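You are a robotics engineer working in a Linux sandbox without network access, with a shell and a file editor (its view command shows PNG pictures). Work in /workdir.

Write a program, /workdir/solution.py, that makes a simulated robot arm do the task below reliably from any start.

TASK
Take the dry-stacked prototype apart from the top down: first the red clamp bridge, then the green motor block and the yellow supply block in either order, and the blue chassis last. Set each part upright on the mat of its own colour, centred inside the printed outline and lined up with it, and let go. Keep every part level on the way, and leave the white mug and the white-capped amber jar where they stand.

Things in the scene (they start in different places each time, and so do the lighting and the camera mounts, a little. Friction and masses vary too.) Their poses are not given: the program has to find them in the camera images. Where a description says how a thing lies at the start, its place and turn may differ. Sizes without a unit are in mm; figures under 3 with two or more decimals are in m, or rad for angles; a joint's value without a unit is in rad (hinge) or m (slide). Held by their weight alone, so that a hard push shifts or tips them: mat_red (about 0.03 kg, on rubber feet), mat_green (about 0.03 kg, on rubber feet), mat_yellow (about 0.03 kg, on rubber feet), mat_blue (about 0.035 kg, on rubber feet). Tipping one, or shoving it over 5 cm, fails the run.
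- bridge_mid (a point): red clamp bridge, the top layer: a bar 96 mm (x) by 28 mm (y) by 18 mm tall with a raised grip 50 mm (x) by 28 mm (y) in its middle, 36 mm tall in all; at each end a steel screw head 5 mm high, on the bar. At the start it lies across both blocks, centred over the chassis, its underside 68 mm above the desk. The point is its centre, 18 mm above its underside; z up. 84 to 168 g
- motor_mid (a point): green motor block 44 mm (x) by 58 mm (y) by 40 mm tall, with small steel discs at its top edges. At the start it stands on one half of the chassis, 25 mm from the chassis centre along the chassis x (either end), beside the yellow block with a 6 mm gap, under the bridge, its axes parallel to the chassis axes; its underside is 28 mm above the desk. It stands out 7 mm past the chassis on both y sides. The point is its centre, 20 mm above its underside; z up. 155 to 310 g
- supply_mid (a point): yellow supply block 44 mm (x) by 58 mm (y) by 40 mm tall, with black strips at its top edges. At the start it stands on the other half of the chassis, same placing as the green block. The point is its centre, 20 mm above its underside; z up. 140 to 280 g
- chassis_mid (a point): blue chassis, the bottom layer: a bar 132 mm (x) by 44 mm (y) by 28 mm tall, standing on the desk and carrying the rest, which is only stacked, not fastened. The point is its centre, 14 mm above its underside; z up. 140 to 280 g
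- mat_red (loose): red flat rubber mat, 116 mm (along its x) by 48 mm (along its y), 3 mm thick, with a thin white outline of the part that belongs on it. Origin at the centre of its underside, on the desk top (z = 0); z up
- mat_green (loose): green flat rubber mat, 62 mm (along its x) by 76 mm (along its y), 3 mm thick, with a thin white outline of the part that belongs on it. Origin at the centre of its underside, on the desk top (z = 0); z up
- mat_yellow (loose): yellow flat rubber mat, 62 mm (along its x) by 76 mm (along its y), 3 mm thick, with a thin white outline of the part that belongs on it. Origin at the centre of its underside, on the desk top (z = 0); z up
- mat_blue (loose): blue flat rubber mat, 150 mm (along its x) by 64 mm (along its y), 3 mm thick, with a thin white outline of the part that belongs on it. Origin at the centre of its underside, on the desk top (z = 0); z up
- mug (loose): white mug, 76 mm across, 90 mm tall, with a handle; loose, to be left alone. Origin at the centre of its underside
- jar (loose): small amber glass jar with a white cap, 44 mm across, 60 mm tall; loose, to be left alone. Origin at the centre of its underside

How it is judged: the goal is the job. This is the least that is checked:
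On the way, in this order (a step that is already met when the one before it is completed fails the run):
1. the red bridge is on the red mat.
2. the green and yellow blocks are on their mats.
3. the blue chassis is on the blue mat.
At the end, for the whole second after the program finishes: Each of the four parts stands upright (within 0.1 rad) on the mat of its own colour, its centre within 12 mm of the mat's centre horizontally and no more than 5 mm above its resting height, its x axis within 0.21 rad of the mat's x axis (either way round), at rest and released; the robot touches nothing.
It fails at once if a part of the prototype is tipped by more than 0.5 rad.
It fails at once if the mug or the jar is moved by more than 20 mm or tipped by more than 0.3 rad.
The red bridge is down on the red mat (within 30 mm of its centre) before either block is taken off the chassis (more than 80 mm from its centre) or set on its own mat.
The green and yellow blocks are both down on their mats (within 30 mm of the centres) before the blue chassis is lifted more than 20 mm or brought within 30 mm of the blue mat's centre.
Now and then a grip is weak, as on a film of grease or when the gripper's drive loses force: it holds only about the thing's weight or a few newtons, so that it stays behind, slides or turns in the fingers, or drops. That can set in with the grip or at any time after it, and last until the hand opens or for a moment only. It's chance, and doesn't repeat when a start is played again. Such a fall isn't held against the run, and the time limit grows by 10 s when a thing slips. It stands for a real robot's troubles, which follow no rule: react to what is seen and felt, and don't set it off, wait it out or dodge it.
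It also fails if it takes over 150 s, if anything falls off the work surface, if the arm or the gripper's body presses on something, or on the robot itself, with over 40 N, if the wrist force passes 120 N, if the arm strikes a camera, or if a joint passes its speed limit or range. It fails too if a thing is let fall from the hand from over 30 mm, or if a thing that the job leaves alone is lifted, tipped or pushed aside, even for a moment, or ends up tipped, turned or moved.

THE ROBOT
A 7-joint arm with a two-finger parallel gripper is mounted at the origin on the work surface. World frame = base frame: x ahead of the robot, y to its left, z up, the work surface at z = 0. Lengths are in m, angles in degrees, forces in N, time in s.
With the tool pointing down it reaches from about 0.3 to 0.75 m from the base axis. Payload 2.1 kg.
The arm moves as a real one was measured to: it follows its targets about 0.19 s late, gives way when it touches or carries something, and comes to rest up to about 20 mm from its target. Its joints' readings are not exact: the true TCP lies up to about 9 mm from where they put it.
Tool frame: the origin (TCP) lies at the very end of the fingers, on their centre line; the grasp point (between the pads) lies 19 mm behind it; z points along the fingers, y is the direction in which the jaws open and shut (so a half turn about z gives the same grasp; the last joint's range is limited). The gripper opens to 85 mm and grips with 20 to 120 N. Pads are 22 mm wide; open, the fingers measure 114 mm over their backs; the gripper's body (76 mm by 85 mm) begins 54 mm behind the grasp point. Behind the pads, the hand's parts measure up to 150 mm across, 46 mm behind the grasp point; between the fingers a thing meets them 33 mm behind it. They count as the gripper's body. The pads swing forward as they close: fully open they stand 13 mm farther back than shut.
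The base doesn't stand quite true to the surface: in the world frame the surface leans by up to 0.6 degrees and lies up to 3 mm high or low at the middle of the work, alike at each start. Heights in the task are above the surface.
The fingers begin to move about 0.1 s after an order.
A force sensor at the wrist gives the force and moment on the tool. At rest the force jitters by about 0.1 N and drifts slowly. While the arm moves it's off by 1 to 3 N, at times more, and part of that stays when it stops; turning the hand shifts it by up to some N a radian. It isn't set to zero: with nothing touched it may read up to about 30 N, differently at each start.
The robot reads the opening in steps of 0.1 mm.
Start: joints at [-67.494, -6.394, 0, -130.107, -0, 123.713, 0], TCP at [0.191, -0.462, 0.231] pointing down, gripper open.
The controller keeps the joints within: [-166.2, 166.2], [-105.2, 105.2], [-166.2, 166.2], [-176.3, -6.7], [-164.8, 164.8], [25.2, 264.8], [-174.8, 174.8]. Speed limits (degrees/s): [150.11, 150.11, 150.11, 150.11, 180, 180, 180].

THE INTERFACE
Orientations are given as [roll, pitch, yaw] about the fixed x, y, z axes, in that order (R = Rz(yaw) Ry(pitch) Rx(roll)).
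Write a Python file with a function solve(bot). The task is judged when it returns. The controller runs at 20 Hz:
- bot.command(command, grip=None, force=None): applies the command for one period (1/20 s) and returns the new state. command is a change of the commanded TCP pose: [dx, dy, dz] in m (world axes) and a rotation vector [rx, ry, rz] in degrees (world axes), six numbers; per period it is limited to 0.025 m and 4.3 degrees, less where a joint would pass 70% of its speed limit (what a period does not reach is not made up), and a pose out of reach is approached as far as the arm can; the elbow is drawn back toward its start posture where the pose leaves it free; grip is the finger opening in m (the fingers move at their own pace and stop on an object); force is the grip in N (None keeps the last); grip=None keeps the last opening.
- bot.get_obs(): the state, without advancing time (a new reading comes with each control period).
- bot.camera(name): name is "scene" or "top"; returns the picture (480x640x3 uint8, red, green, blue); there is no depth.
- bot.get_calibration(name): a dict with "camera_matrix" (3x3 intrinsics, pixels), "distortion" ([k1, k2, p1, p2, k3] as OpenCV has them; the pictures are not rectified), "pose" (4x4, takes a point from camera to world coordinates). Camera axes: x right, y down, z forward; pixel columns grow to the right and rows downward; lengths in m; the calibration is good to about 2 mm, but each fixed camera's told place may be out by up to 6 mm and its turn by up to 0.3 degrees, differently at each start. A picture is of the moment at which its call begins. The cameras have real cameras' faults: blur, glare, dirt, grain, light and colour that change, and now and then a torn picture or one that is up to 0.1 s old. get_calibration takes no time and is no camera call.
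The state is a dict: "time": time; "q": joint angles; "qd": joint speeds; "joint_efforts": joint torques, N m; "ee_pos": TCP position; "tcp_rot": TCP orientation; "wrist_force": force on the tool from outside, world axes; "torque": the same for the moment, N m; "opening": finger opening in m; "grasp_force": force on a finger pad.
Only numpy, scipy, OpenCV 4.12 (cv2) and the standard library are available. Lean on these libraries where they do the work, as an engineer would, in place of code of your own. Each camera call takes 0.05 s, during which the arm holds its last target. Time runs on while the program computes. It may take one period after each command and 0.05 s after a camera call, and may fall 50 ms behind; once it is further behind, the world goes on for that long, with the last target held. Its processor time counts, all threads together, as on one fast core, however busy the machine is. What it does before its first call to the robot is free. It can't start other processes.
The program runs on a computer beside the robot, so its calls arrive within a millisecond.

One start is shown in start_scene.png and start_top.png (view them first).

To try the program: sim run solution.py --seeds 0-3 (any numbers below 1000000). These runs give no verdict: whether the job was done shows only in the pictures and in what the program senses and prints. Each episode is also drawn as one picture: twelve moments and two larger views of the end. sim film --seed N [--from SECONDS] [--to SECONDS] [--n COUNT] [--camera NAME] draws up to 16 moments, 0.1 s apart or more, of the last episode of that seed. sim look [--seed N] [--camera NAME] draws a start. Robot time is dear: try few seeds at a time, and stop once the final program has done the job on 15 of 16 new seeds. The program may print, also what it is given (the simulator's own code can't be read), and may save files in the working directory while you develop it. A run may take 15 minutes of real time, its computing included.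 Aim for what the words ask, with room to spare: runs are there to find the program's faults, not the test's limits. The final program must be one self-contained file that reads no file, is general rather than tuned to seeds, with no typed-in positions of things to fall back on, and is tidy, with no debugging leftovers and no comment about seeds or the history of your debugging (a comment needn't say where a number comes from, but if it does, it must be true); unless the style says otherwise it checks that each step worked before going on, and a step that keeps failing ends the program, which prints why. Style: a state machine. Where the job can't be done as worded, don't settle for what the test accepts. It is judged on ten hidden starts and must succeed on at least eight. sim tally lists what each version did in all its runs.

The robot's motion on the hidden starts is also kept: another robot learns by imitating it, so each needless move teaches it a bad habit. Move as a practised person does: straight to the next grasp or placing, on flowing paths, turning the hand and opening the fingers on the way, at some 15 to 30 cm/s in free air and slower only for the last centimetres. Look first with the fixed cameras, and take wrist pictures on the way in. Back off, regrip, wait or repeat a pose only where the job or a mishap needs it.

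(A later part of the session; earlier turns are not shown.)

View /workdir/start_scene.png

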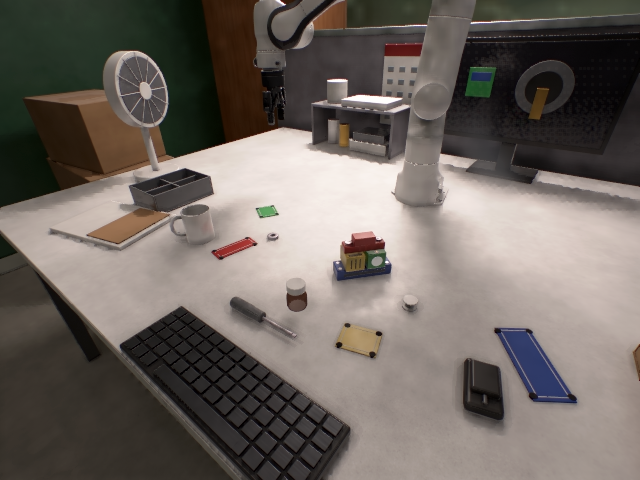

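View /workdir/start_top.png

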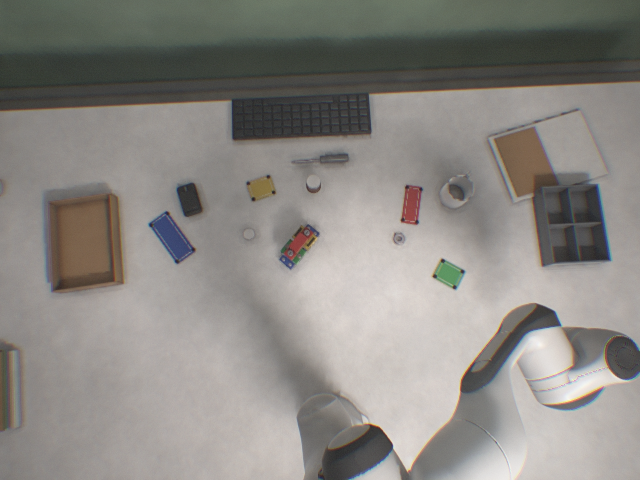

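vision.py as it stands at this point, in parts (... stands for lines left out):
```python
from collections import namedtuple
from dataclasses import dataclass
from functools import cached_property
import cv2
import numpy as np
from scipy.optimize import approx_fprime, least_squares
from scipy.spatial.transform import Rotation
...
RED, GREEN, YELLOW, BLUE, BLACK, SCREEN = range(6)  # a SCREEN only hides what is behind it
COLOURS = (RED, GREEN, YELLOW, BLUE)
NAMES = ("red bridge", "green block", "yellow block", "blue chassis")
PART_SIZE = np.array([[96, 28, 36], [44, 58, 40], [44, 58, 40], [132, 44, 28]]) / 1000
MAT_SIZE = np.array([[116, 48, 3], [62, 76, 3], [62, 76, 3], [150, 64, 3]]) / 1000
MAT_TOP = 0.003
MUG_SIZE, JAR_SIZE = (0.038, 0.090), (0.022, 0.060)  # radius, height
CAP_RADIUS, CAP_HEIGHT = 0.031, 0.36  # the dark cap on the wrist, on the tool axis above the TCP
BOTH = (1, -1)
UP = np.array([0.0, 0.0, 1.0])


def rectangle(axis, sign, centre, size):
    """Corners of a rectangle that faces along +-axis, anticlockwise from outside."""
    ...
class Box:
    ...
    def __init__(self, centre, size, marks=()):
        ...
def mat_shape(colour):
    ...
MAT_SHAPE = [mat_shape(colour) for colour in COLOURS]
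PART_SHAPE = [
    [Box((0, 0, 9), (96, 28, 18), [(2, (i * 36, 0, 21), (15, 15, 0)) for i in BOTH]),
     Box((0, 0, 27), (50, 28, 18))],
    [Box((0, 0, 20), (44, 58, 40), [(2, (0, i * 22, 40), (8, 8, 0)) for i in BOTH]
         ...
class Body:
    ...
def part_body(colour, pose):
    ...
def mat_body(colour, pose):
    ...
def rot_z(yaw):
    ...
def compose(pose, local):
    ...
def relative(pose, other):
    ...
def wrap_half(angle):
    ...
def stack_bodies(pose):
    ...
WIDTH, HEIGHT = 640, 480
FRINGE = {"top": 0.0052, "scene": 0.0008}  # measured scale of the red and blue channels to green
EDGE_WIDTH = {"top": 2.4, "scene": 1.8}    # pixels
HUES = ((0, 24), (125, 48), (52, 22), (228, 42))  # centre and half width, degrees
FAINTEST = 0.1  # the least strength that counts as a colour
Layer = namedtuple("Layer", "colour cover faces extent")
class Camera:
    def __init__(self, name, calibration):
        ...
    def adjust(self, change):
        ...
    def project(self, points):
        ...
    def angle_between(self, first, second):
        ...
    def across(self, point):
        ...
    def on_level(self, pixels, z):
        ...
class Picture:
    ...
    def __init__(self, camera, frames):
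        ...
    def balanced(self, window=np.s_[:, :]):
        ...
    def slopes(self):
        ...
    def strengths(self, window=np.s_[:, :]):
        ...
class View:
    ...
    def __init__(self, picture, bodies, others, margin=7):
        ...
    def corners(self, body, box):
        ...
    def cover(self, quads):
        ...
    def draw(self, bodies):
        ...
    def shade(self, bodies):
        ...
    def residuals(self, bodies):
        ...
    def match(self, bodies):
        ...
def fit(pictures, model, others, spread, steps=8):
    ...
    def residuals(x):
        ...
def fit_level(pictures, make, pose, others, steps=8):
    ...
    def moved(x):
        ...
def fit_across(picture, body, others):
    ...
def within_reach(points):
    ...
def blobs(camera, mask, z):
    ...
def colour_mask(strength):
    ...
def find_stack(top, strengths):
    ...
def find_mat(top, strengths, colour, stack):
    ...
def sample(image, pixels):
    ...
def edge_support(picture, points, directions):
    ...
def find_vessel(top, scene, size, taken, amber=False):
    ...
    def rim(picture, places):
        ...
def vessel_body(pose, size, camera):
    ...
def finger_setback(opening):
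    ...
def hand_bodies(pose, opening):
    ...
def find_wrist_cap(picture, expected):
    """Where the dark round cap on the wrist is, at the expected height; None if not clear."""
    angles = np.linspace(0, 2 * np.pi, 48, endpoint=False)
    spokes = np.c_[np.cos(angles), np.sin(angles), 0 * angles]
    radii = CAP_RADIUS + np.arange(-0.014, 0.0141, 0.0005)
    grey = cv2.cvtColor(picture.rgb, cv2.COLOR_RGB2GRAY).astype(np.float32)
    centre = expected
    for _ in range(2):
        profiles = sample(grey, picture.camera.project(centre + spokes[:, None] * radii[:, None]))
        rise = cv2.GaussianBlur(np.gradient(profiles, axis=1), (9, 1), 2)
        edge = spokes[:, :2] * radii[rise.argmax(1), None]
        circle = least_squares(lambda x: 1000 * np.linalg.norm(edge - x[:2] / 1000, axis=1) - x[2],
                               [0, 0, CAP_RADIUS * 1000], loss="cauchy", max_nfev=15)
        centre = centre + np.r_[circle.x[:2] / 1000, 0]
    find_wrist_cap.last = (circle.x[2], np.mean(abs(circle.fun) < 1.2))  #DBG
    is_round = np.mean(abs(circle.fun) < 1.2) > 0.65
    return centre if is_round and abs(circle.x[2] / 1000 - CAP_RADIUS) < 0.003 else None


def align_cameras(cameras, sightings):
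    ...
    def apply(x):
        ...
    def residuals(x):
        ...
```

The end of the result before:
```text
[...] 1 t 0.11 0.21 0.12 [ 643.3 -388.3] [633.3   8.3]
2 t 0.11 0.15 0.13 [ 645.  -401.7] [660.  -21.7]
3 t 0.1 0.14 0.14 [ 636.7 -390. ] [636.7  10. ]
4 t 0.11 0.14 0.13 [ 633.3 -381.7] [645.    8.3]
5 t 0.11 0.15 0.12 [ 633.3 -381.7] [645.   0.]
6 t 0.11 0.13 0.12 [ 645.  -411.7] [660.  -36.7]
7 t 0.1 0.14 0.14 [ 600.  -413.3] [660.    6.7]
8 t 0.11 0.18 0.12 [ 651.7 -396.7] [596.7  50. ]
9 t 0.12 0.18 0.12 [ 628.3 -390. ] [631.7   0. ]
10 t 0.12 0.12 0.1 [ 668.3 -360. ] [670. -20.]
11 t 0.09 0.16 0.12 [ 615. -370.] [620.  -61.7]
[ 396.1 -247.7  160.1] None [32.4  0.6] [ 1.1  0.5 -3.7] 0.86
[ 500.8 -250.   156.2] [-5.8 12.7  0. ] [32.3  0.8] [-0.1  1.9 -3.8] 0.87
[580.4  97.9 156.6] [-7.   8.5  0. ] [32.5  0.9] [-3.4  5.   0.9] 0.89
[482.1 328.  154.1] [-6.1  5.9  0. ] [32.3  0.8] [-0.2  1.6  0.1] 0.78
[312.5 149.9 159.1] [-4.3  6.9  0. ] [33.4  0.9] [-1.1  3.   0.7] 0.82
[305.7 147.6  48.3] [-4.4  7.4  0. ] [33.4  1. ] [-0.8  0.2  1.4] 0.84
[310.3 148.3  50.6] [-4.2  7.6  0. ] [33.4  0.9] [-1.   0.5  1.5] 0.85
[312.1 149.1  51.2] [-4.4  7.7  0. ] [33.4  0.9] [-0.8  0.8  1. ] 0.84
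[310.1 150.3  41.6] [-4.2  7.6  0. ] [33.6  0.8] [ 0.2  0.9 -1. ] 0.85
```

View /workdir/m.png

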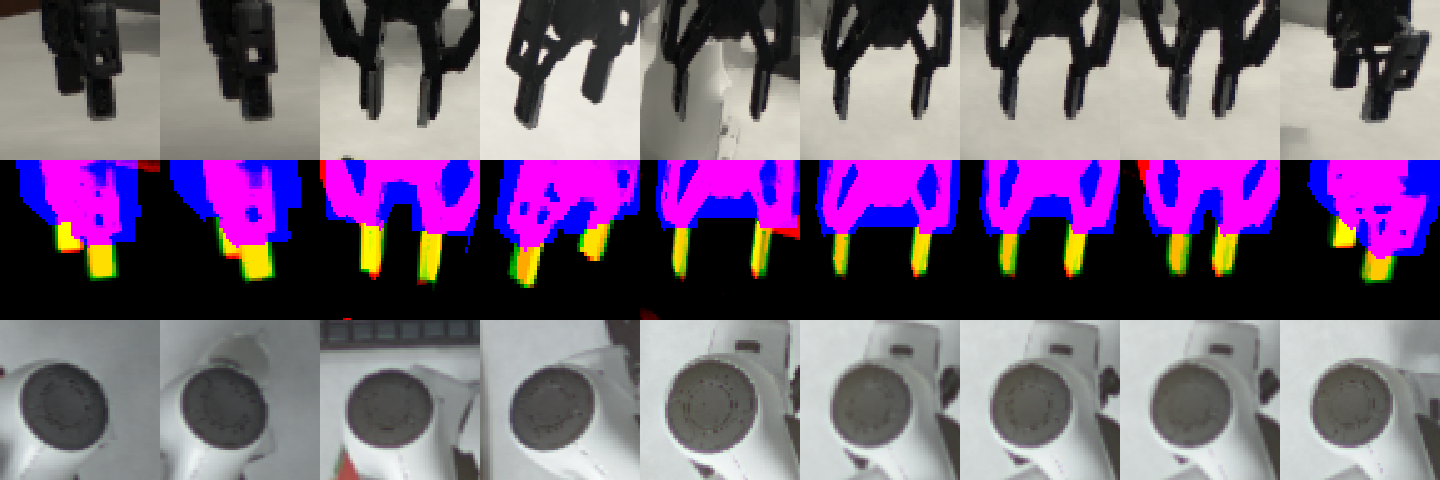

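```bash
cd /workdir; ls; sed -i 's/CAP_HEIGHT = 0.031, 0.36/CAP_HEIGHT = 0.033, 0.35/; s/np.arange(-0.014, 0.0141, 0.0005)/np.arange(-0.018, 0.0181, 0.0005)/; s/    for _ in range(2):\(.*\)$/    for _ in range(3):/' vision.py
cat > head.py <<'E'
"""Takes the stacked prototype apart and sets each part on the mat of its colour.

Both fixed cameras survey the desk and are aligned with each other; all poses are in that
frame, with the desk at z = 0. A Kalman filter learns from pictures of the wrist, the fingers
and the held part where the hand really is. The state machine (class Job) moves the parts.
"""
from collections import deque, namedtuple
from dataclasses import dataclass
from enum import Enum, auto
from functools import cached_property

import cv2
import numpy as np
from scipy.ndimage import convolve1d, map_coordinates
from scipy.optimize import approx_fprime, least_squares
from scipy.spatial import ConvexHull
from scipy.spatial.transform import Rotation

E
cat > control.py <<'E'


# ---------------------------------------------------------------------------
# Paths: tool poses, one for each control period.
# ---------------------------------------------------------------------------

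PERIOD = 0.05
TRAVEL_SPEED, RISE_SPEED, DESCENT_SPEED, TOUCH_SPEED = 0.28, 0.15, 0.12, 0.03
TURN_SPEED = np.radians(65)
BLEND_PERIODS = 13
CLEARANCE = 0.025
GRIP_DEPTH = (0.024, 0.024, 0.024, 0.019)  # how far the finger tips reach down each part


class HeightMap:
    """How high things stand on the desk."""

    CELL, ORIGIN = 0.005, np.array([0.0, -0.8])
    CLUTTER_HEIGHT = 0.04

    def __init__(self, top, known, vessels):
        self.cells = np.moveaxis(np.mgrid[:180, :320], 0, -1) * self.CELL + self.ORIGIN
        edges = np.uint8(np.linalg.norm(top.slopes, axis=2) > 0.05)
        for body in known:
            corners = np.concatenate([box.quads.reshape(-1, 3) for box in body.shape])
            pixels = top.camera.project(corners @ rot_z(body.pose[3]).T + body.pose[:3])
            hull = cv2.convexHull(np.int32(pixels.round()))
            cv2.polylines(cv2.fillConvexPoly(edges, hull, 0), [hull], True, 0, 9)
        edges = cv2.morphologyEx(edges, cv2.MORPH_CLOSE, np.ones((7, 7)))
        edges = cv2.morphologyEx(edges, cv2.MORPH_OPEN, np.ones((3, 3)))
        points = np.insert(self.cells, 2, self.CLUTTER_HEIGHT / 2, axis=2)
        self.fixed = sample(edges, top.camera.project(points)) * self.CLUTTER_HEIGHT
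        for pose, (radius, height) in vessels:
            distance = np.linalg.norm(self.cells - pose[:2], axis=2)
            handle = (self.fixed > 0) & (distance < 1.8 * radius)
            self.fixed[(distance < radius + 0.005) | handle] = height
        self.heights = self.fixed

    def set_parts(self, parts):
        self.heights = self.fixed.copy()
        for part in parts:
            size = PART_SIZE[part.colour]
            local = abs((self.cells - part.pose[:2]) @ rot_z(part.pose[3])[:2, :2])
            under = (local[..., 0] < size[0] / 2) & (local[..., 1] < size[1] / 2)
            self.heights[under] = np.maximum(self.heights[under], part.pose[2] + size[2])

    def floor(self, poses, underside):
        """For each tool pose, the tool height at which one of the underside's points touches."""
        spots = np.exp(1j * poses[:, 3:]) * (underside[:, 0] + 1j * underside[:, 1])
        spots = np.array([spots.real, spots.imag]) + (poses[:, :2] - self.ORIGIN).T[..., None]
        return (map_coordinates(self.heights, spots / self.CELL, order=0) - underside[:, 2]).max(1)


def patch(half_x, half_y, z):
    return np.mgrid[-half_x:half_x:9j, -half_y:half_y:9j, z:z:1j].reshape(3, -1).T


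def hand_underside(opening, margin):
    tip = finger_setback(opening)
    return np.vstack([patch(0.011 + margin, opening / 2 + 0.015 + margin, tip),
                      patch(0.02 + margin, opening / 2 + 0.033 + margin, tip + 0.04),
                      patch(0.038 + margin, 0.075 + margin, 0.065)])


def timed(waypoints, durations):
    """Samples a chain of straight moves and blends its corners, start and stop."""
    times = np.r_[0, np.cumsum(durations)]
    lead = BLEND_PERIODS // 2 * PERIOD
    clock = np.arange(PERIOD - lead, times[-1] + lead, PERIOD)
    path = np.array([np.interp(clock, times, column) for column in np.transpose(waypoints)]).T
    window = np.hanning(BLEND_PERIODS + 2)
    return convolve1d(path, window / window.sum(), axis=0, mode="nearest")


def plan_route(heights, start, goal, underside, rise, drop, loaded):
    """A low arch from over the start to over the goal, bowed sideways where that pays."""
    share = np.linspace(0, 1, 41)
    chord = goal - start
    side = np.array([-chord[1], chord[0], 0, 0])
    routes = []
    for bow in np.linspace(-0.3, 0.3, 13):
        route = start + np.outer(share, chord) + np.outer(4 * bow * share * (1 - share), side)
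        floor = heights.floor(route, underside)
        step = np.linalg.norm(np.diff(route[:, :2], axis=0), axis=1)
        over_things = step @ (floor[1:] + underside[:, 2].min() > 0.01)
        needed = floor + CLEARANCE
        needed[[0, -1]] = np.maximum(needed[[0, -1]], [start[2] + rise, goal[2] + drop])
        hull = np.sort(ConvexHull(np.r_[np.c_[share, needed], [[0, -1], [1, -1]]]).vertices)[:-2]
        route[:, 2] = np.interp(share, share[hull], needed[hull])
        radius = np.hypot(route[:, 0], route[:, 1])
        strain = max(0.33 - radius.min(), 0) + max(radius.max() - 0.73, 0)
        routes.append((step.sum() + 2 * needed.max() + 0.4 * loaded * over_things + 10 * strain,
                       route))
    return min(routes, key=lambda item: item[0])[1]


def plan_move(route, start, goal, touch=False):
    """Up to the route, along it and down to the goal; for a touch, slowly on past the goal."""
    steps = np.diff(route, axis=0)
    durations = np.max([np.linalg.norm(steps[:, :3], axis=1) / TRAVEL_SPEED,
                        abs(steps[:, 3]) / TURN_SPEED], axis=0)
    slack = np.array([0, 0, 0.008 * touch, 0])
    return timed([start, *route, goal + slack, goal - 2 * slack],
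                 [(route[0] - start)[2] / RISE_SPEED, *durations,
                  (route[-1] - goal - slack)[2] / DESCENT_SPEED, 3 * slack[2] / TOUCH_SPEED])


def wrist_turns(pose):
    """The pose and its half turns, as far as the last joint's range allows."""
    bearing = np.arctan2(pose[1], pose[0])
    turns = wrap_half(pose[3] - bearing) + np.array([0, -np.pi, np.pi])
    return [np.r_[pose[:3], bearing + turn] for turn in turns if abs(turn) < np.radians(150)]


def nearest_turn(pose, yaw):
    return min(wrist_turns(pose), key=lambda option: abs(option[3] - yaw))


# ---------------------------------------------------------------------------
# The arm.
# ---------------------------------------------------------------------------

# Modified Denavit-Hartenberg parameters: a, d, twist in degrees.
LINKS = ((0, 0.333, 0), (0, 0, -90), (0, 0.316, 90), (0.0825, 0, 90), (-0.0825, 0.384, -90),
         (0, 0, 90), (0.088, 0, 90))
LAG = 0.19
GRIP_FORCE = 50
MAX_OPENING = 0.085


def joint_frames(angles):
    """The joints' origins and axes."""
    origin, turn, origins, axes = np.zeros(3), np.eye(3), [], []
    for (a, d, twist), angle in zip(LINKS, np.radians(angles)):
        c, s = np.cos(np.radians(twist)), np.sin(np.radians(twist))
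        origin = origin + turn @ [a, -s * d, c * d]
        turn = turn @ [[1, 0, 0], [0, c, -s], [0, s, c]] @ rot_z(angle)
        origins.append(origin)
        axes.append(turn[:, 2])
    return np.array(origins), np.array(axes)


class HandEye:
    """Kalman filter for the gap between where the joints put the hand and where it is seen.

    State: base shift (3), base turn (3), joint offsets (7), the held part's shift in the hand (3).
    """

    def __init__(self):
        self.state = np.zeros(16)
        self.covariance = np.diag(np.square([0.004] * 3 + [0.005] * 3 + [0.003] * 7 + [0] * 3))

    @staticmethod
    def jacobian(obs, point, held=False):
        origins, axes = joint_frames(obs["q"])
        return np.hstack([np.eye(3), np.cross(np.eye(3), point - [0.5, 0, 0]).T,
                          np.cross(axes, point - origins).T,
                          held * rot_z(np.radians(obs["tcp_rot"][2]))])

    def correct(self, obs, point, held=False):
        return point + self.jacobian(obs, point, held) @ self.state

    def doubt_grasp(self, spread):
        self.covariance[-3:], self.covariance[:, -3:] = 0, 0
        self.covariance[-3:, -3:] = np.diag(np.square([spread, 0.0005, spread]))

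    def new_grasp(self):
        self.state[-3:] = 0
        self.doubt_grasp(0.01)

    def update(self, obs, point, seen, axes, noise, held=False):
        """Takes in where a point was seen along some axes, unless that is implausible."""
        model = axes @ self.jacobian(obs, point, held)
        surprise = axes @ (seen - point) - model @ self.state
        inverse = np.linalg.inv(model @ self.covariance @ model.T + axes @ noise @ axes.T)
        print(f"   {obs['time']:.2f} kf", sys._getframe(1).f_code.co_name, (surprise * 1e3).round(1), round(surprise @ inverse @ surprise, 1))  #DBG
        if surprise @ inverse @ surprise > 16:
            return False
        gain = self.covariance @ model.T @ inverse
        self.state += gain @ surprise
        self.covariance -= gain @ model @ self.covariance
        return True


class Arm:
    """Makes the tool follow paths, pointing down, and corrects the arm's sag and friction."""

    PROPORTIONAL = np.array([0.6] * 3 + [0.3] * 3)
    INTEGRAL = np.array([3.5] * 3 + [2.5] * 3)
    MAX_TRIM = np.array([0.025] * 3 + [0.08] * 3)
    MAX_STEP, MAX_TURN = 0.022, np.radians(4.1)

    def __init__(self, bot):
        self.bot = bot
        self.hand_eye = HandEye()
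        self.obs = bot.get_obs()
        self.target = self.reading()
        self.trim = np.zeros(6)
        self.opening = MAX_OPENING
        self.velocity = np.zeros(3)
        self.lifts = deque(maxlen=16)

    @property
    def time(self):
        return self.obs["time"]

    def reading(self):
        """Position, yaw and lean about x and y, as the joints tell them."""
        position = np.array(self.obs["ee_pos"])
        axis = Rotation.from_euler("xyz", self.obs["tcp_rot"], degrees=True).apply(-UP)
        bearing = np.arctan2(position[1], position[0])
        turn = (np.radians(self.obs["tcp_rot"][2]) - bearing + np.pi) % (2 * np.pi) - np.pi
        return np.r_[position, bearing + turn, -axis[1], axis[0]]

    def pose(self):
        reading = self.reading()
        return np.r_[self.hand_eye.correct(self.obs, reading[:3]), reading[3]]

    def step(self, target=None):
        """One control period, toward a new target or holding the last."""
        change = np.zeros(6) if target is None else target - self.target
        change[:3] /= max(1, np.linalg.norm(change[:3]) / self.MAX_STEP)
        change[3:] /= max(1, np.linalg.norm(change[3:]) / self.MAX_TURN)
        old, new = Rotation.from_euler("zxy", [self.target[3:], (self.target + change)[3:]])
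        turn = (new * old.inv()).as_rotvec(degrees=True)
        self.target = self.target + change
        before = self.obs
        self.obs = self.bot.command([*change[:3], *turn], grip=self.opening, force=GRIP_FORCE)
        self.velocity = (np.subtract(self.obs["ee_pos"], before["ee_pos"])
                         / (self.time - before["time"]))
        self.lifts.append(self.obs["wrist_force"][2])

    def push(self):
        """The upward force on the tool beyond its recent level."""
        return self.lifts[-1] - np.median(self.lifts)

    def follow(self, path, linger=0.0):
        """Runs along a path, and yields after each period the time left until the tool is there."""
        path = np.pad(path, ((0, 0), (0, 2)))
        self.obs = self.bot.get_obs()
        clock = self.time + PERIOD * np.arange(len(path))

        def planned(time):
            return np.array([np.interp(time, clock, column) for column in path.T])

        offset = path[0] - self.reading()
        self.trim = self.target - self.reading()
        while self.time < clock[-1] + linger:
            reading = self.reading()
            offset += 0.3 * (np.r_[self.pose()[:3] - reading[:3], 0, 0, 0] - offset)
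            error = planned(self.time + PERIOD - LAG) - offset - reading
            self.error = error  #DBG
            self.trim = np.clip(self.trim + self.INTEGRAL * PERIOD * error,
                                -self.MAX_TRIM, self.MAX_TRIM)
            self.step(planned(self.time + PERIOD) - offset + self.trim + self.PROPORTIONAL * error)
            yield clock[-1] - self.time
            self.obs = self.bot.get_obs()

    def rest_here(self):
        """Takes back the part of a descent that was ordered but not made."""
        target = self.target.copy()
        target[2] += 0.5 * TOUCH_SPEED * LAG
        self.step(target)

    def move_fingers(self, opening):
        """Opens or closes the fingers and waits until they have stopped."""
        self.opening = opening
        for count in range(30):
            before = self.obs["opening"]
            self.step()
            if count >= 3 and abs(self.obs["opening"] - before) < 0.0003:
                break

    def picture(self, camera):
        """A picture; afterwards obs is the state at the moment it was taken."""
        self.obs = self.bot.get_obs()
        return Picture(camera, [self.bot.camera(camera.name)])

    def sighting_noise(self, spread):
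        """The covariance of a sighting of the hand; a picture may be slightly old."""
        return spread ** 2 * np.eye(3) + 0.04 ** 2 * np.outer(self.velocity, self.velocity)


# ---------------------------------------------------------------------------
# The job.
# ---------------------------------------------------------------------------

GOOD_MATCH = 0.8
NUDGE_LIMITS = (0.0035, 0.06)  # a held part further off its mat's centre and axis is nudged
REDO_LIMITS = (0.007, 0.12)    # a released part further off is taken up again
MAX_SURVEYS, MAX_GRASPS, MAX_NUDGES, MAX_SEARCHES = 5, 4, 2, 3


class State(Enum):
    SURVEY = auto()
    CHOOSE = auto()
    REACH = auto()
    GRIP = auto()
    CARRY = auto()
    INSPECT = auto()
    NUDGE = auto()
    RELEASE = auto()
    LET_GO = auto()
    SEARCH = auto()
    WITHDRAW = auto()
    DONE = auto()


class JobFailed(Exception):
    pass


class Job:
    """The state machine: each state has a method of its name that returns the next state."""

    def __init__(self, bot):
        self.bot = bot
        self.top, self.scene = (Camera(name, bot.get_calibration(name))
                                for name in ("top", "scene"))
        self.arm = Arm(bot)
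        self.hand_eye = self.arm.hand_eye
        self.parts, self.mats, self.screens, self.heights = [], [], [], None
        self.part = None     # the part being moved
        self.width = None    # its width between the jaws
        self.in_hand = None  # its pose in the tool's frame
        self.surveys = self.nudges = self.searches = 0
        self.grasps = [0] * len(COLOURS)

    def run(self):
        state = State.SURVEY
        try:
            while state is not State.DONE:
                print(f"{self.bot.get_obs()['time']:.2f} {state.name}")  #DBG
                state = getattr(self, state.name.lower())()
            print("Done: all four parts are on their mats.")
        except JobFailed as reason:
            print(f"Stopped in {state.name}: {reason}.")

    # States

    def survey(self):
        """Finds the stack, the mats, the mug and the jar, and aligns the cameras on them."""
        self.surveys += 1
        top, scene = (Picture(camera, [self.bot.camera(camera.name) for _ in range(3)])
                      for camera in (self.top, self.scene))
        strengths = top.strengths()
        stack = find_stack(top, strengths)
        mats = [] if stack is None else [find_mat(top, strengths, c, stack) for c in COLOURS]
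        if stack is None or any(mat is None for mat in mats):
            if self.surveys == MAX_SURVEYS:
                raise JobFailed("the stack or a mat is not to be seen")
            return State.SURVEY

        poses = mats + [stack]
        models = [(lambda p, c=c: [mat_body(c, p)], stack_bodies(stack), MAT_TOP) for c in COLOURS]
        sightings = []
        for pose, (make, others, middle) in zip(poses, models + [(stack_bodies, [], 0.06)]):
            second, (match,) = fit_level([scene], make, pose, others, 15)
            sightings.append([pose[:3] + middle * UP, None])
            if match > GOOD_MATCH:
                sightings[-1][1] = second[:3] + middle * UP
                pose[3] = (pose[3] + second[3]) / 2
        for pose, place in zip(poses, align_cameras((self.top, self.scene), sightings)):
            pose[:2] = place

        self.parts = stack_bodies(stack)
        self.mats = [mat_body(colour, mats[colour]) for colour in COLOURS]
        mug = find_vessel(top, scene, MUG_SIZE, poses)
        jar = find_vessel(top, scene, JAR_SIZE, poses + [mug], amber=True)
        vessels = ((mug, MUG_SIZE), (jar, JAR_SIZE))
        self.screens = [vessel_body(pose, size, self.scene) for pose, size in vessels]
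        self.heights = HeightMap(top, self.parts + self.mats, vessels)
        return State.CHOOSE

    def choose(self):
        """Picks the next part: the bridge, the block nearer to the hand, the other, the chassis."""
        for layer in ((RED,), (GREEN, YELLOW), (BLUE,)):
            left = [self.parts[c] for c in layer if not self.on_mat(self.parts[c], REDO_LIMITS)]
            if left:
                here = self.arm.pose()
                self.part = min(left, key=lambda part: np.hypot(*(part.pose - here)[:2]))
                if self.grasps[self.part.colour] == MAX_GRASPS:
                    raise JobFailed(f"{MAX_GRASPS} tries did not get the {self.name} onto its mat")
                self.grasps[self.part.colour] += 1
                self.nudges = self.searches = 0
                return State.REACH
        return State.WITHDRAW

    def reach(self):
        """Brings the open fingers round the part, sighting the hand on the way in."""
        arm, start = self.arm, self.arm.pose()
        goal, self.width = self.choose_grasp(start)
        opening = min(self.width + 0.028, MAX_OPENING)
        self.heights.set_parts(self.parts)
        underside = hand_underside(max(opening, arm.opening), 0.012)
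        route = plan_route(self.heights, start, goal, underside, 0, 0, loaded=False)
        looks = [(0.75, self.sight_wrist), (0.6, self.sight_fingers)]
        for time_left in arm.follow(plan_move(route, start, goal), linger=0.8):
            pose = arm.pose()
            if pose[2] > route[0, 2] - CLEARANCE:
                arm.opening = opening
            if arm.push() > 10:
                return self.mishap("the fingers landed on something")
            if time_left < 0.15 and np.linalg.norm((pose - goal)[:3]) < 0.002:
                break
            if looks and time_left < looks[0][0]:
                looks.pop(0)[1]()
        print("   reach err", ((arm.pose() - goal) * 1e3).round(1), round(time_left, 2), self.name, self.width)  #DBG
        if np.linalg.norm((arm.pose() - goal)[:3]) > 0.008:
            return self.mishap("the hand did not get there")
        return State.GRIP

    def grip(self):
        arm = self.arm
        arm.move_fingers(self.width - 0.015)
        print("   grip", arm.obs["opening"], arm.obs["grasp_force"], (relative(arm.pose(), self.part.pose) * 1e3).round(1))  #DBG
        if not self.holding():
            return self.mishap("the fingers did not close on it")
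        self.in_hand = relative(arm.pose(), self.part.pose)
        self.in_hand[1] = 0
        self.in_hand[3] = np.round(self.in_hand[3] / (np.pi / 2)) * np.pi / 2
        self.hand_eye.new_grasp()
        along_pads = rot_z(arm.pose()[3]).T[[0, 2]]
        self.hand_eye.update(arm.obs, self.held_reading()[:3], self.part.pose[:3], along_pads,
                             np.diag([0.001, 0.001, 0.0005]) ** 2, held=True)
        return State.CARRY

    def carry(self):
        """Lifts the part, takes it to its mat and lowers it until it touches."""
        start, goal = self.arm.pose(), self.placing_pose()
        self.heights.set_parts(self.other_parts())
        half = PART_SIZE[self.part.colour] / 2 + 0.012
        load = patch(half[0], half[1], 0) @ rot_z(self.in_hand[3]).T + self.in_hand[:3]
        underside = np.vstack([hand_underside(self.width, 0.012), load])
        route = plan_route(self.heights, start, goal, underside, 0.035, 0.04, loaded=True)
        looks = [(1.5, self.sight_wrist), (1.3, self.sight_part)]
        return self.set_down(plan_move(route, start, goal, touch=True), looks)

    def inspect(self):
        """Looks at where the part stands while the fingers still hold it."""
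        self.part.pose = self.held_pose()
        self.part.pose[2] = MAT_TOP
        seen = self.refit(self.part, [self.arm.picture(self.scene)])
        sighting = (self.arm.obs, self.held_reading()[:3], self.part.pose[:3],
                    np.eye(3) if seen else UP[None], 0.001 ** 2 * np.eye(3), True)
        if not self.hand_eye.update(*sighting):
            self.hand_eye.doubt_grasp(0.02)
            self.hand_eye.update(*sighting)
        if self.on_mat(self.part, NUDGE_LIMITS) or self.nudges == MAX_NUDGES:
            return State.RELEASE
        return State.NUDGE

    def nudge(self):
        """Lifts the part just clear of the mat and sets it down in the middle."""
        self.nudges += 1
        start = self.arm.pose()
        goal = compose(self.mat_pose(self.part), relative(self.part.pose, start))
        goal[3] = start[3] + wrap_half(goal[3] - start[3])
        hop = np.array([0, 0, 0.008, 0])
        path = timed([start, start + hop, goal + hop, goal - 2 * hop],
                     [0.15, 0.4, 3 * hop[2] / TOUCH_SPEED])
        return self.set_down(path, [])

    def release(self):
        """Lets go, and checks on the part and on those still to be moved."""
        self.arm.move_fingers(self.width + 0.014)
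        pictures = [self.arm.picture(self.scene)]
        if self.arm.obs["opening"] < self.width + 0.005:
            raise JobFailed("the fingers do not open")
        seen = self.refit(self.part, pictures)
        if not seen and not self.sat_well:
            return self.mishap("it moved in the fingers")
        return State.CHOOSE

    def let_go(self):
        self.arm.move_fingers(min(self.width + 0.028, MAX_OPENING))
        return State.SEARCH

    def search(self):
        """Finds the part after a mishap; the arm moves out of the way only if it has to."""
        pictures = [self.arm.picture(camera) for camera in (self.top, self.scene)]
        if self.relocate(pictures):
            for body in self.other_parts() + [self.mats[self.part.colour]]:
                self.refit(body, pictures)
            return State.CHOOSE
        if self.searches == MAX_SEARCHES:
            raise JobFailed(f"the {self.name} is not to be seen standing upright")
        self.searches += 1
        self.stand_aside()
        return State.SEARCH

    def withdraw(self):
        """Lifts the hand clear and checks all parts once more."""
        start = self.arm.pose()
        lift = 0.08
        for _ in self.arm.follow(timed([start, start + [0, 0, lift, 0]], [lift / RISE_SPEED])):
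            pass
        pictures = [self.arm.picture(camera) for camera in (self.top, self.scene)]
        for part in self.parts:
            self.refit(part, pictures)
        done = all(self.on_mat(part, REDO_LIMITS) for part in self.parts)
        return State.DONE if done else State.CHOOSE

    # Moves shared by states

    def mishap(self, what):
        print(f"{self.arm.time:.1f} s, {self.name}: {what}.")
        return State.LET_GO

    def set_down(self, path, looks):
        """Follows a path that ends below the mat, until the part touches or is lost."""
        arm = self.arm
        for time_left in arm.follow(path, linger=0.5):
            if not self.holding():
                return self.mishap("it slipped out of the fingers")
            height = self.held_pose()[2] - MAT_TOP
            if time_left < 1.2 and arm.push() > (2.5 if height < 0.006 else 5):
                print("   touch", round(height * 1e3, 1), (arm.velocity * 1e3).round(), np.round(np.array(arm.lifts) - np.median(arm.lifts), 1)[-6:], (arm.error * 1e3).round(1), "est", (relative(self.mat_pose(self.part), self.held_pose())[:2] * 1e3).round(1))  #DBG
                self.sat_well = abs(height) < 0.005
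                arm.rest_here()
                return State.INSPECT
            if looks and time_left < looks[0][0]:
                looks.pop(0)[1]()
        return self.mishap("no touch was felt on the mat")

    def stand_aside(self):
        """Swings the arm about its base, toward the middle of the desk and past it if need be."""
        start = self.arm.pose()
        bearing = np.arctan2(start[1], start[0])
        swing = -np.copysign(0.6, bearing)
        goal = np.r_[rot_z(bearing + swing) @ [0.38, 0, 0.16], start[3] + swing]
        self.heights.set_parts(self.other_parts())
        rise = max(0.13 - start[2], 0)
        route = plan_route(self.heights, start, goal, hand_underside(MAX_OPENING, 0.012), rise, 0,
                           loaded=False)
        for _ in self.arm.follow(plan_move(route, start, goal)):
            pass

    # Geometry of the grasp

    @property
    def name(self):
        return NAMES[self.part.colour]

    def other_parts(self):
        return [part for part in self.parts if part is not self.part]

    def mat_pose(self, part):
        return self.mats[part.colour].pose + [0, 0, MAT_TOP, 0]

    def on_mat(self, part, limits):
        miss = part.pose - self.mat_pose(part)
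        return np.linalg.norm(miss[:3]) < limits[0] and abs(wrap_half(miss[3])) < limits[1]

    def holding(self):
        return -0.005 < self.arm.obs["opening"] - self.width < 0.008

    def held_reading(self):
        return compose(self.arm.reading()[:4], self.in_hand)

    def held_pose(self):
        reading = self.held_reading()
        return np.r_[self.hand_eye.correct(self.arm.obs, reading[:3], held=True), reading[3]]

    def placing_pose(self):
        here = self.arm.pose()
        goal = compose(self.mat_pose(self.part), relative(self.held_pose(), here))
        return nearest_turn(goal, here[3])

    def choose_grasp(self, start):
        """The tool pose and jaw width with room at both ends and the least turning."""
        colour = self.part.colour
        self.heights.set_parts(self.other_parts())
        options = []
        for turn, width in ((0, PART_SIZE[colour, 1]), (np.pi / 2, PART_SIZE[colour, 0])):
            if width > MAX_OPENING - 0.02:
                continue
            height = PART_SIZE[colour, 2] - GRIP_DEPTH[colour] - finger_setback(width)
            hold = np.array([0, 0, height, turn])
            underside = hand_underside(min(width + 0.028, MAX_OPENING), 0.005)
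            for grasp in wrist_turns(compose(self.part.pose, hold)):
                place = nearest_turn(compose(self.mat_pose(self.part), hold), grasp[3])
                ends = np.array([grasp, place])
                clash = np.maximum(self.heights.floor(ends, underside) - ends[:, 2], 0).sum()
                turning = abs(grasp[3] - start[3]) + abs(place[3] - grasp[3])
                options.append((turning + 300 * clash, grasp, width))
        return min(options, key=lambda option: option[0])[1:]

    # Looking

    def surroundings(self, body):
        hand = hand_bodies(self.arm.pose(), self.arm.obs["opening"])
        return [other for other in (*self.parts, *self.mats, *self.screens, *hand)
                if other is not body]

    def sight_wrist(self):
        arm = self.arm
        picture = arm.picture(self.top)
        turn = Rotation.from_euler("xyz", arm.obs["tcp_rot"], degrees=True)
        reading = arm.obs["ee_pos"] + turn.apply(-CAP_HEIGHT * UP)
        seen = find_wrist_cap(picture, self.hand_eye.correct(arm.obs, reading))
        print("   cap", np.round(find_wrist_cap.last, 2))  #DBG
        if seen is not None:
            self.hand_eye.update(arm.obs, reading, seen, self.top.across(seen),
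                                 arm.sighting_noise(0.002))

    def sight_fingers(self):
        arm = self.arm
        picture = arm.picture(self.scene)
        fingers, rest = hand_bodies(arm.pose(), arm.obs["opening"])
        shift, match = fit_across(picture, fingers, [rest, *self.parts, *self.screens])
        print("   fingers", round(match, 2))  #DBG
        if match > 0.65:
            seen = fingers.pose[:3] + shift
            self.hand_eye.update(arm.obs, arm.reading()[:3], seen, self.scene.across(seen),
                                 arm.sighting_noise(0.0015))

    def sight_part(self):
        arm = self.arm
        picture = arm.picture(self.scene)
        held = part_body(self.part.colour, self.held_pose())
        shift, match = fit_across(picture, held, self.surroundings(self.part))
        print("   part", round(match, 2))  #DBG
        if match > GOOD_MATCH:
            seen = held.pose[:3] + shift
            self.hand_eye.update(arm.obs, self.held_reading()[:3], seen, self.scene.across(seen),
                                 arm.sighting_noise(0.001), held=True)

    def unblocked(self, pictures, point):
        """The pictures in which the arm's links do not hide a point."""
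        joints = np.vstack([joint_frames(self.arm.obs["q"])[0], self.arm.pose()[:3] + 0.2 * UP])
        links = np.linspace(joints[:-1], joints[1:], 8).reshape(-1, 3) - point
        return [picture for picture in pictures
                if np.linalg.norm(links @ picture.camera.across(point).T, axis=1).min() > 0.12]

    def refit(self, body, pictures):
        """Updates the pose of a resting part or mat; False if it is not clearly seen there."""
        pictures = self.unblocked(pictures, body.pose[:3])
        if not pictures:
            return False
        pose, matches = fit_level(pictures, lambda p: [Body(body.colour, body.shape, p)],
                                  body.pose, self.surroundings(body))
        print("   refit", body.colour, np.round(matches, 2), "moved", ((pose - body.pose) * 1e3).round(1), "vs mat", (relative(self.mat_pose(body), pose)[:2] * 1e3).round(1), round(wrap_half(pose[3] - self.mat_pose(body)[3]), 3))  #DBG
        if min(matches) < GOOD_MATCH:
            return False
        body.pose = pose
        return True

    def support_height(self, place):
        """The height of what the current part would stand on at a place."""
        tops = [0]
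        for bodies, sizes in ((self.mats, MAT_SIZE), (self.other_parts(), PART_SIZE)):
            for body in bodies:
                size = sizes[body.colour]
                if np.all(abs(relative(body.pose, np.r_[place[:2], 0, 0])[:2]) < size[:2] / 2):
                    tops.append(body.pose[2] + size[2])
        return max(tops)

    def relocate(self, pictures):
        """Looks for the current part where it stood and wherever else its colour shows."""
        if self.refit(self.part, pictures):
            return True
        return False


def solve(bot):
    Job(bot).run()
E
cat > wrap.py <<'E'

import sys, pickle
_solve=solve
class Rec:
    def __init__(s,b): s.b=b; s.log=[]; s.ims=[]
    def get_obs(s): return s.b.get_obs()
    def get_calibration(s,n): return s.b.get_calibration(n)
    def camera(s,n):
        o=s.b.get_obs(); im=s.b.camera(n); s.ims.append((n,o,im)); return im
    def command(s,c,grip=None,force=None):
        o=s.b.command(c,grip=grip,force=force); a=s.job.arm; s.log.append((o,c,grip,getattr(a,'error',np.zeros(6)),a.trim)); return o
def solve(bot):
    r=Rec(bot); j=r.job=Job(r)
    k=int(abs(np.array(bot.get_calibration('top')['pose'])).sum()*1e7)%1000000
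    print('KEY',k)
    try: j.run()
    finally:
        pickle.dump(dict(log=r.log,ims=r.ims,cal={n:bot.get_calibration(n) for n in('top','scene')},cams=[(c.place,c.turn) for c in(j.top,j.scene)],mats=[m.pose for m in j.mats],parts=[m.pose for m in j.parts],ves=[m.pose for m in j.screens],kf=j.hand_eye.state,hm=j.heights.fixed),open(f'/workdir/data/k{k}.pkl','wb'))
    print('kfstate',(j.hand_eye.state*1e3).round(1).tolist())
E
cat > go.sh <<'E'
#!/bin/bash
# build, and run the instrumented copy
cd /workdir; mkdir -p logs
(cat head.py; sed -n '/^cv2.setNumThreads/,$p' vision.py; cat control.py) > full.py
grep -v '#DBG' full.py > solution.py; cat full.py wrap.py > dev.py
[ -z "$1" ] && exit
sim run dev.py --seeds $1 > logs/last.txt
python3 - <<'P'
import re,os
t=open('logs/last.txt').read()
for b in re.split(r'(?m)^(?=seed \d+: )',t):
    m=re.match(r'seed (\d+)',b);k=re.search(r'KEY (\d+)',b)
    if m: open(f'logs/{m[1]}.txt','w').write(b)
    if m and k and os.path.exists(f'data/k{k[1]}.pkl'): os.rename(f'data/k{k[1]}.pkl',f'data/r{m[1]}.pkl')
P
E
chmod +x go.sh; ./go.sh 1; cat logs/last.txt
```

```text
ca.py
data
grab.py
m.png
m_scene.png
m_top.png
mont.py
pics
pp.py
probe.py
start_scene.png
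start_top.png
th.py
tv.py
vision.py
seed 1: ran (42.74 s, 0.49 s of it while the program computed)
  peaks (forces smoothed over 0.04 s; joint_speed as a share of its limit): {'wrist_N': 21.27, 'joint_speed': 0.44}
  printed:
    KEY 526183
    0.00 SURVEY
    0.72 CHOOSE
    0.72 REACH
       cap [31.44  0.56]
       fingers 0.8
       3.82 kf sight_fingers [ 6.4 -2.6] 2.0
       reach err [ 0.3  0.6 -0.  -2.1] -0.6 red bridge 0.028
    4.97 GRIP
       grip 0.02726 49.81093045324087 [-2.7000e+00  4.9000e+00 -1.0200e+01  6.2872e+03]
       5.37 kf grip [-0.  0.] 0.0
    5.37 CARRY
       cap [31.97  0.52]
       part 0.92
       7.92 kf sight_part [0.7 2.1] 0.5
       touch 0.0 [ 18.   7. -20.] [-1.1 -0.5 -0.4  0.  -0.   5.1] [ -3.    0.    2.7 -18.3  -8.5 -11.9] est [ 3.8 -2.1]
    8.52 INSPECT
       refit 0 [0.92] moved [  2.5   2.9   0.  -21.1] vs mat [ 7.7 -2. ] -0.002
       8.52 kf inspect [ 2.5  2.9 -0.2] 2.1
    8.57 NUDGE
       touch 0.2 [  6.   0. -35.] [-0.   0.2  0.2  0.   0.  12.9] [ 2.8 -4.1 -5.6  2.  -3.9  0.6] est [-0.   4.5]
    10.02 INSPECT
       refit 0 [0.94] moved [  0.8   2.    0.  -36.3] vs mat [1.8 5.2] -0.014
       10.02 kf inspect [ 0.8  2.  -0.2] 2.6
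    10.07 NUDGE
       touch 0.5 [-12.  11. -30.] [-0.1 -0.1  0.2  0.   0.3  5.3] [-0.6  0.3 -3.1  2.2  5.1  6.6] est [-0.8 -0.4]
    11.42 INSPECT
       refit 0 [0.9] moved [  0.9   1.7   0.  -47. ] vs mat [1.  0.3] -0.011
       11.42 kf inspect [ 0.9  1.7 -0.3] 2.7
    11.47 RELEASE
       refit 0 [0.95] moved [0.5 0.9 0.  4.2] vs mat [1.9 0.7] -0.006
    11.82 CHOOSE
    11.82 REACH
       cap [31.94  0.56]
       fingers 0.75
       14.32 kf sight_fingers [-0.6 -2.5] 0.6
       reach err [  0.1  -0.1  -2.7 -12.2] -0.85 yellow block 0.058
    15.77 GRIP
       grip 0.057072 57.32099890708923 [-1.4000e+00 -1.2000e+00 -1.4200e+01  6.2884e+03]
       16.17 kf grip [ 0.1 -0. ] 0.0
    16.17 CARRY
       cap [32.04  0.75]
       17.62 kf sight_wrist [ 1.5 -4.7] 2.0
       part 0.94
       17.82 kf sight_part [0.4 1. ] 0.1
       touch -0.1 [ 71.  59. -61.] [-0.  -0.3  0.  -0.4 -0.8 30.3] [ 14.9   4.    0.8 -22.5  -2.9  -1.5] est [15.   0.4]
    18.42 INSPECT
       refit 2 [0.94] moved [  1.7  -0.3   0.  -19.4] vs mat [ 8.  -0.4] 0.008
       18.42 kf inspect [ 1.7 -0.3 -0.6] 1.9
    18.47 NUDGE
       touch -0.4 [ -2.  -3. -45.] [ 0.2  0.3  0.3 -0.   0.1 30. ] [ 5.6 -0.5 -5.8  3.  -3.4 -7.9] est [ 7.8 -0.1]
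    19.92 INSPECT
       refit 2 [0.94] moved [ 1.6 -0.1  0.   7.4] vs mat [4.3 0.2] 0.024
       19.92 kf inspect [ 1.6 -0.1  0. ] 1.6
    19.97 NUDGE
       touch 0.0 [ -6.  -1. -28.] [-0.1 -0.1  0.1  0.   0.3  5.4] [-0.3  0.4 -5.8  0.5  1.6  2.5] est [1.2 0.7]
    21.42 INSPECT
       refit 2 [0.93] moved [1.3 0.1 0.  3. ] vs mat [-0.5  0.7] -0.005
       21.42 kf inspect [1.3 0.1 0.5] 1.6
    21.47 RELEASE
       refit 2 [0.94] moved [-1.  -0.3  0.  -8.2] vs mat [0.5 1. ] -0.013
    21.82 CHOOSE
    21.82 REACH
       cap [30.01  0.54]
       fingers 0.79
       23.37 kf sight_fingers [-0.3 -0.6] 0.0
       reach err [  1.7   0.4   0.1 -13.1] -0.6 green block 0.058
    24.52 GRIP
       grip 0.057188 56.72615110874176 [ 7.0000e-01  5.0000e-01 -9.7000e+00  6.2946e+03]
       24.92 kf grip [0.1 0. ] 0.0
    24.92 CARRY
       cap [31.46  0.48]
       part 0.89
       27.02 kf sight_part [ 1.4 -1. ] 0.2
       touch -2.0 [ 12.  44. -30.] [ 0.5 -0.2 -0.3 -1.5 -0.9  3. ] [ -2.6   3.3   5.9  -7.2  -6.5 -15.4] est [-4.7  0.5]
    27.62 INSPECT
       refit 1 [0.88] moved [  0.9   2.4   0.  -22.1] vs mat [-6.  -3.1] -0.011
       27.62 kf inspect [0.9 2.4 1.7] 5.2
    27.67 NUDGE
       touch -1.5 [  6.  -1. -17.] [-0.3 -0.  -0.2  0.   0.2  7.9] [ 4.5 -1.8 -4.7  3.  -1.5 -1. ] est [ 3.8 -3.3]
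    29.12 INSPECT
       refit 1 [0.88] moved [  0.4   2.1   0.  -20.7] vs mat [ 3.3 -5.4] -0.0
       29.12 kf inspect [0.4 2.1 1.3] 4.4
    29.17 NUDGE
       touch -0.9 [ 4. -2. -3.] [-0.   0.1  0.3 -0.1  1.8  3.8] [-0.8  0.2 -3.  -4.   0.9  5.6] est [-0.5 -2.5]
    30.57 INSPECT
       refit 1 [0.9] moved [ -0.4   1.2   0.  -11.5] vs mat [-0.  -3.6] 0.014
       30.57 kf inspect [-0.4  1.2  1. ] 1.9
    30.62 RELEASE
       refit 1 [0.93] moved [0.3 1.  0.  1.4] vs mat [-0.1 -4.7] 0.016
    30.97 CHOOSE
    30.97 REACH
       cap [30.37  0.96]
       32.82 kf sight_wrist [ 5.8 -0.2] 0.4
       fingers 0.77
       32.97 kf sight_fingers [ 0.5 -1.8] 0.9
       reach err [ 0.5  0.4 -2.8 -8. ] -0.8 blue chassis 0.044
    34.32 GRIP
       grip 0.04292 53.60621631145477 [-2.6000e+00 -1.1000e+00 -1.0300e+01  6.2915e+03]
       34.72 kf grip [ 0.1 -0. ] 0.0
    34.72 CARRY
       cap [31.45  0.92]
       36.02 kf sight_wrist [ 3.8 -2.3] 0.6
       part 0.92
       36.22 kf sight_part [-0.8  0.9] 0.2
       touch -0.3 [  62.  -69. -102.] [ 0.9  0.1 -0.  -0.3  0.3 64.4] [10.   3.6 -0.8  2.6  3.   0.6] est [11.5  7.3]
    36.77 INSPECT
       refit 3 [0.93] moved [ 0.3 -2.7  0.   9.9] vs mat [7.3 9.5] -0.003
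       36.77 kf inspect [ 0.3 -2.7 -0.7] 3.6
    36.82 NUDGE
       touch -0.4 [ 8. 13. -4.] [-0.   0.5  0.2  1.5  2.  11. ] [ 2.6  2.9 -6.9 -0.7  4.4 -3.4] est [6. 4.]
    38.37 INSPECT
       refit 3 [0.93] moved [ 1.1 -1.   0.  -1. ] vs mat [4.5 4.3] -0.01
       38.37 kf inspect [ 1.1 -1.   0.4] 1.6
    38.42 NUDGE
       touch -0.3 [-3. -1. -8.] [-0.1 -0.2 -0.1  0.1  0.1  4.5] [ 0.6  0.3 -3.3 -0.5  0.5 -0.5] est [3.1 1.5]
    39.82 INSPECT
       refit 3 [0.92] moved [  0.7  -0.5   0.  -11.1] vs mat [2.3 1.9] -0.01
       39.82 kf inspect [ 0.7 -0.5  0.2] 0.6
    39.87 RELEASE
       refit 3 [0.93] moved [-0.3 -0.3  0.   4.8] vs mat [2.5 2.3] -0.005
    40.22 CHOOSE
    40.22 WITHDRAW
       refit 0 [0.91 0.96] moved [-0.3 -0.7  0.  26.4] vs mat [1.3 0.3] 0.02
       refit 1 [0.95 0.95] moved [ 0.8 -1.   0.  -2.1] vs mat [-1.1 -3.8] 0.013
       refit 2 [0.95 0.95] moved [1.9 0.2 0.  7.4] vs mat [-1.4  0.9] -0.006
       refit 3 [0.97] moved [1.4 0.5 0.  3.6] vs mat [1.2 1.7] -0.001
    Done: all four parts are on their mats.
    kfstate [2.3, 4.6, 4.7, 0.9, -2.8, 4.0, 2.7, 1.7, 3.1, -3.6, 2.6, -3.7, -0.0, 1.3, -0.3, 0.1]
seed 1 drawn, picture: /workdir/pics/film_14_1.png
1 run
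```

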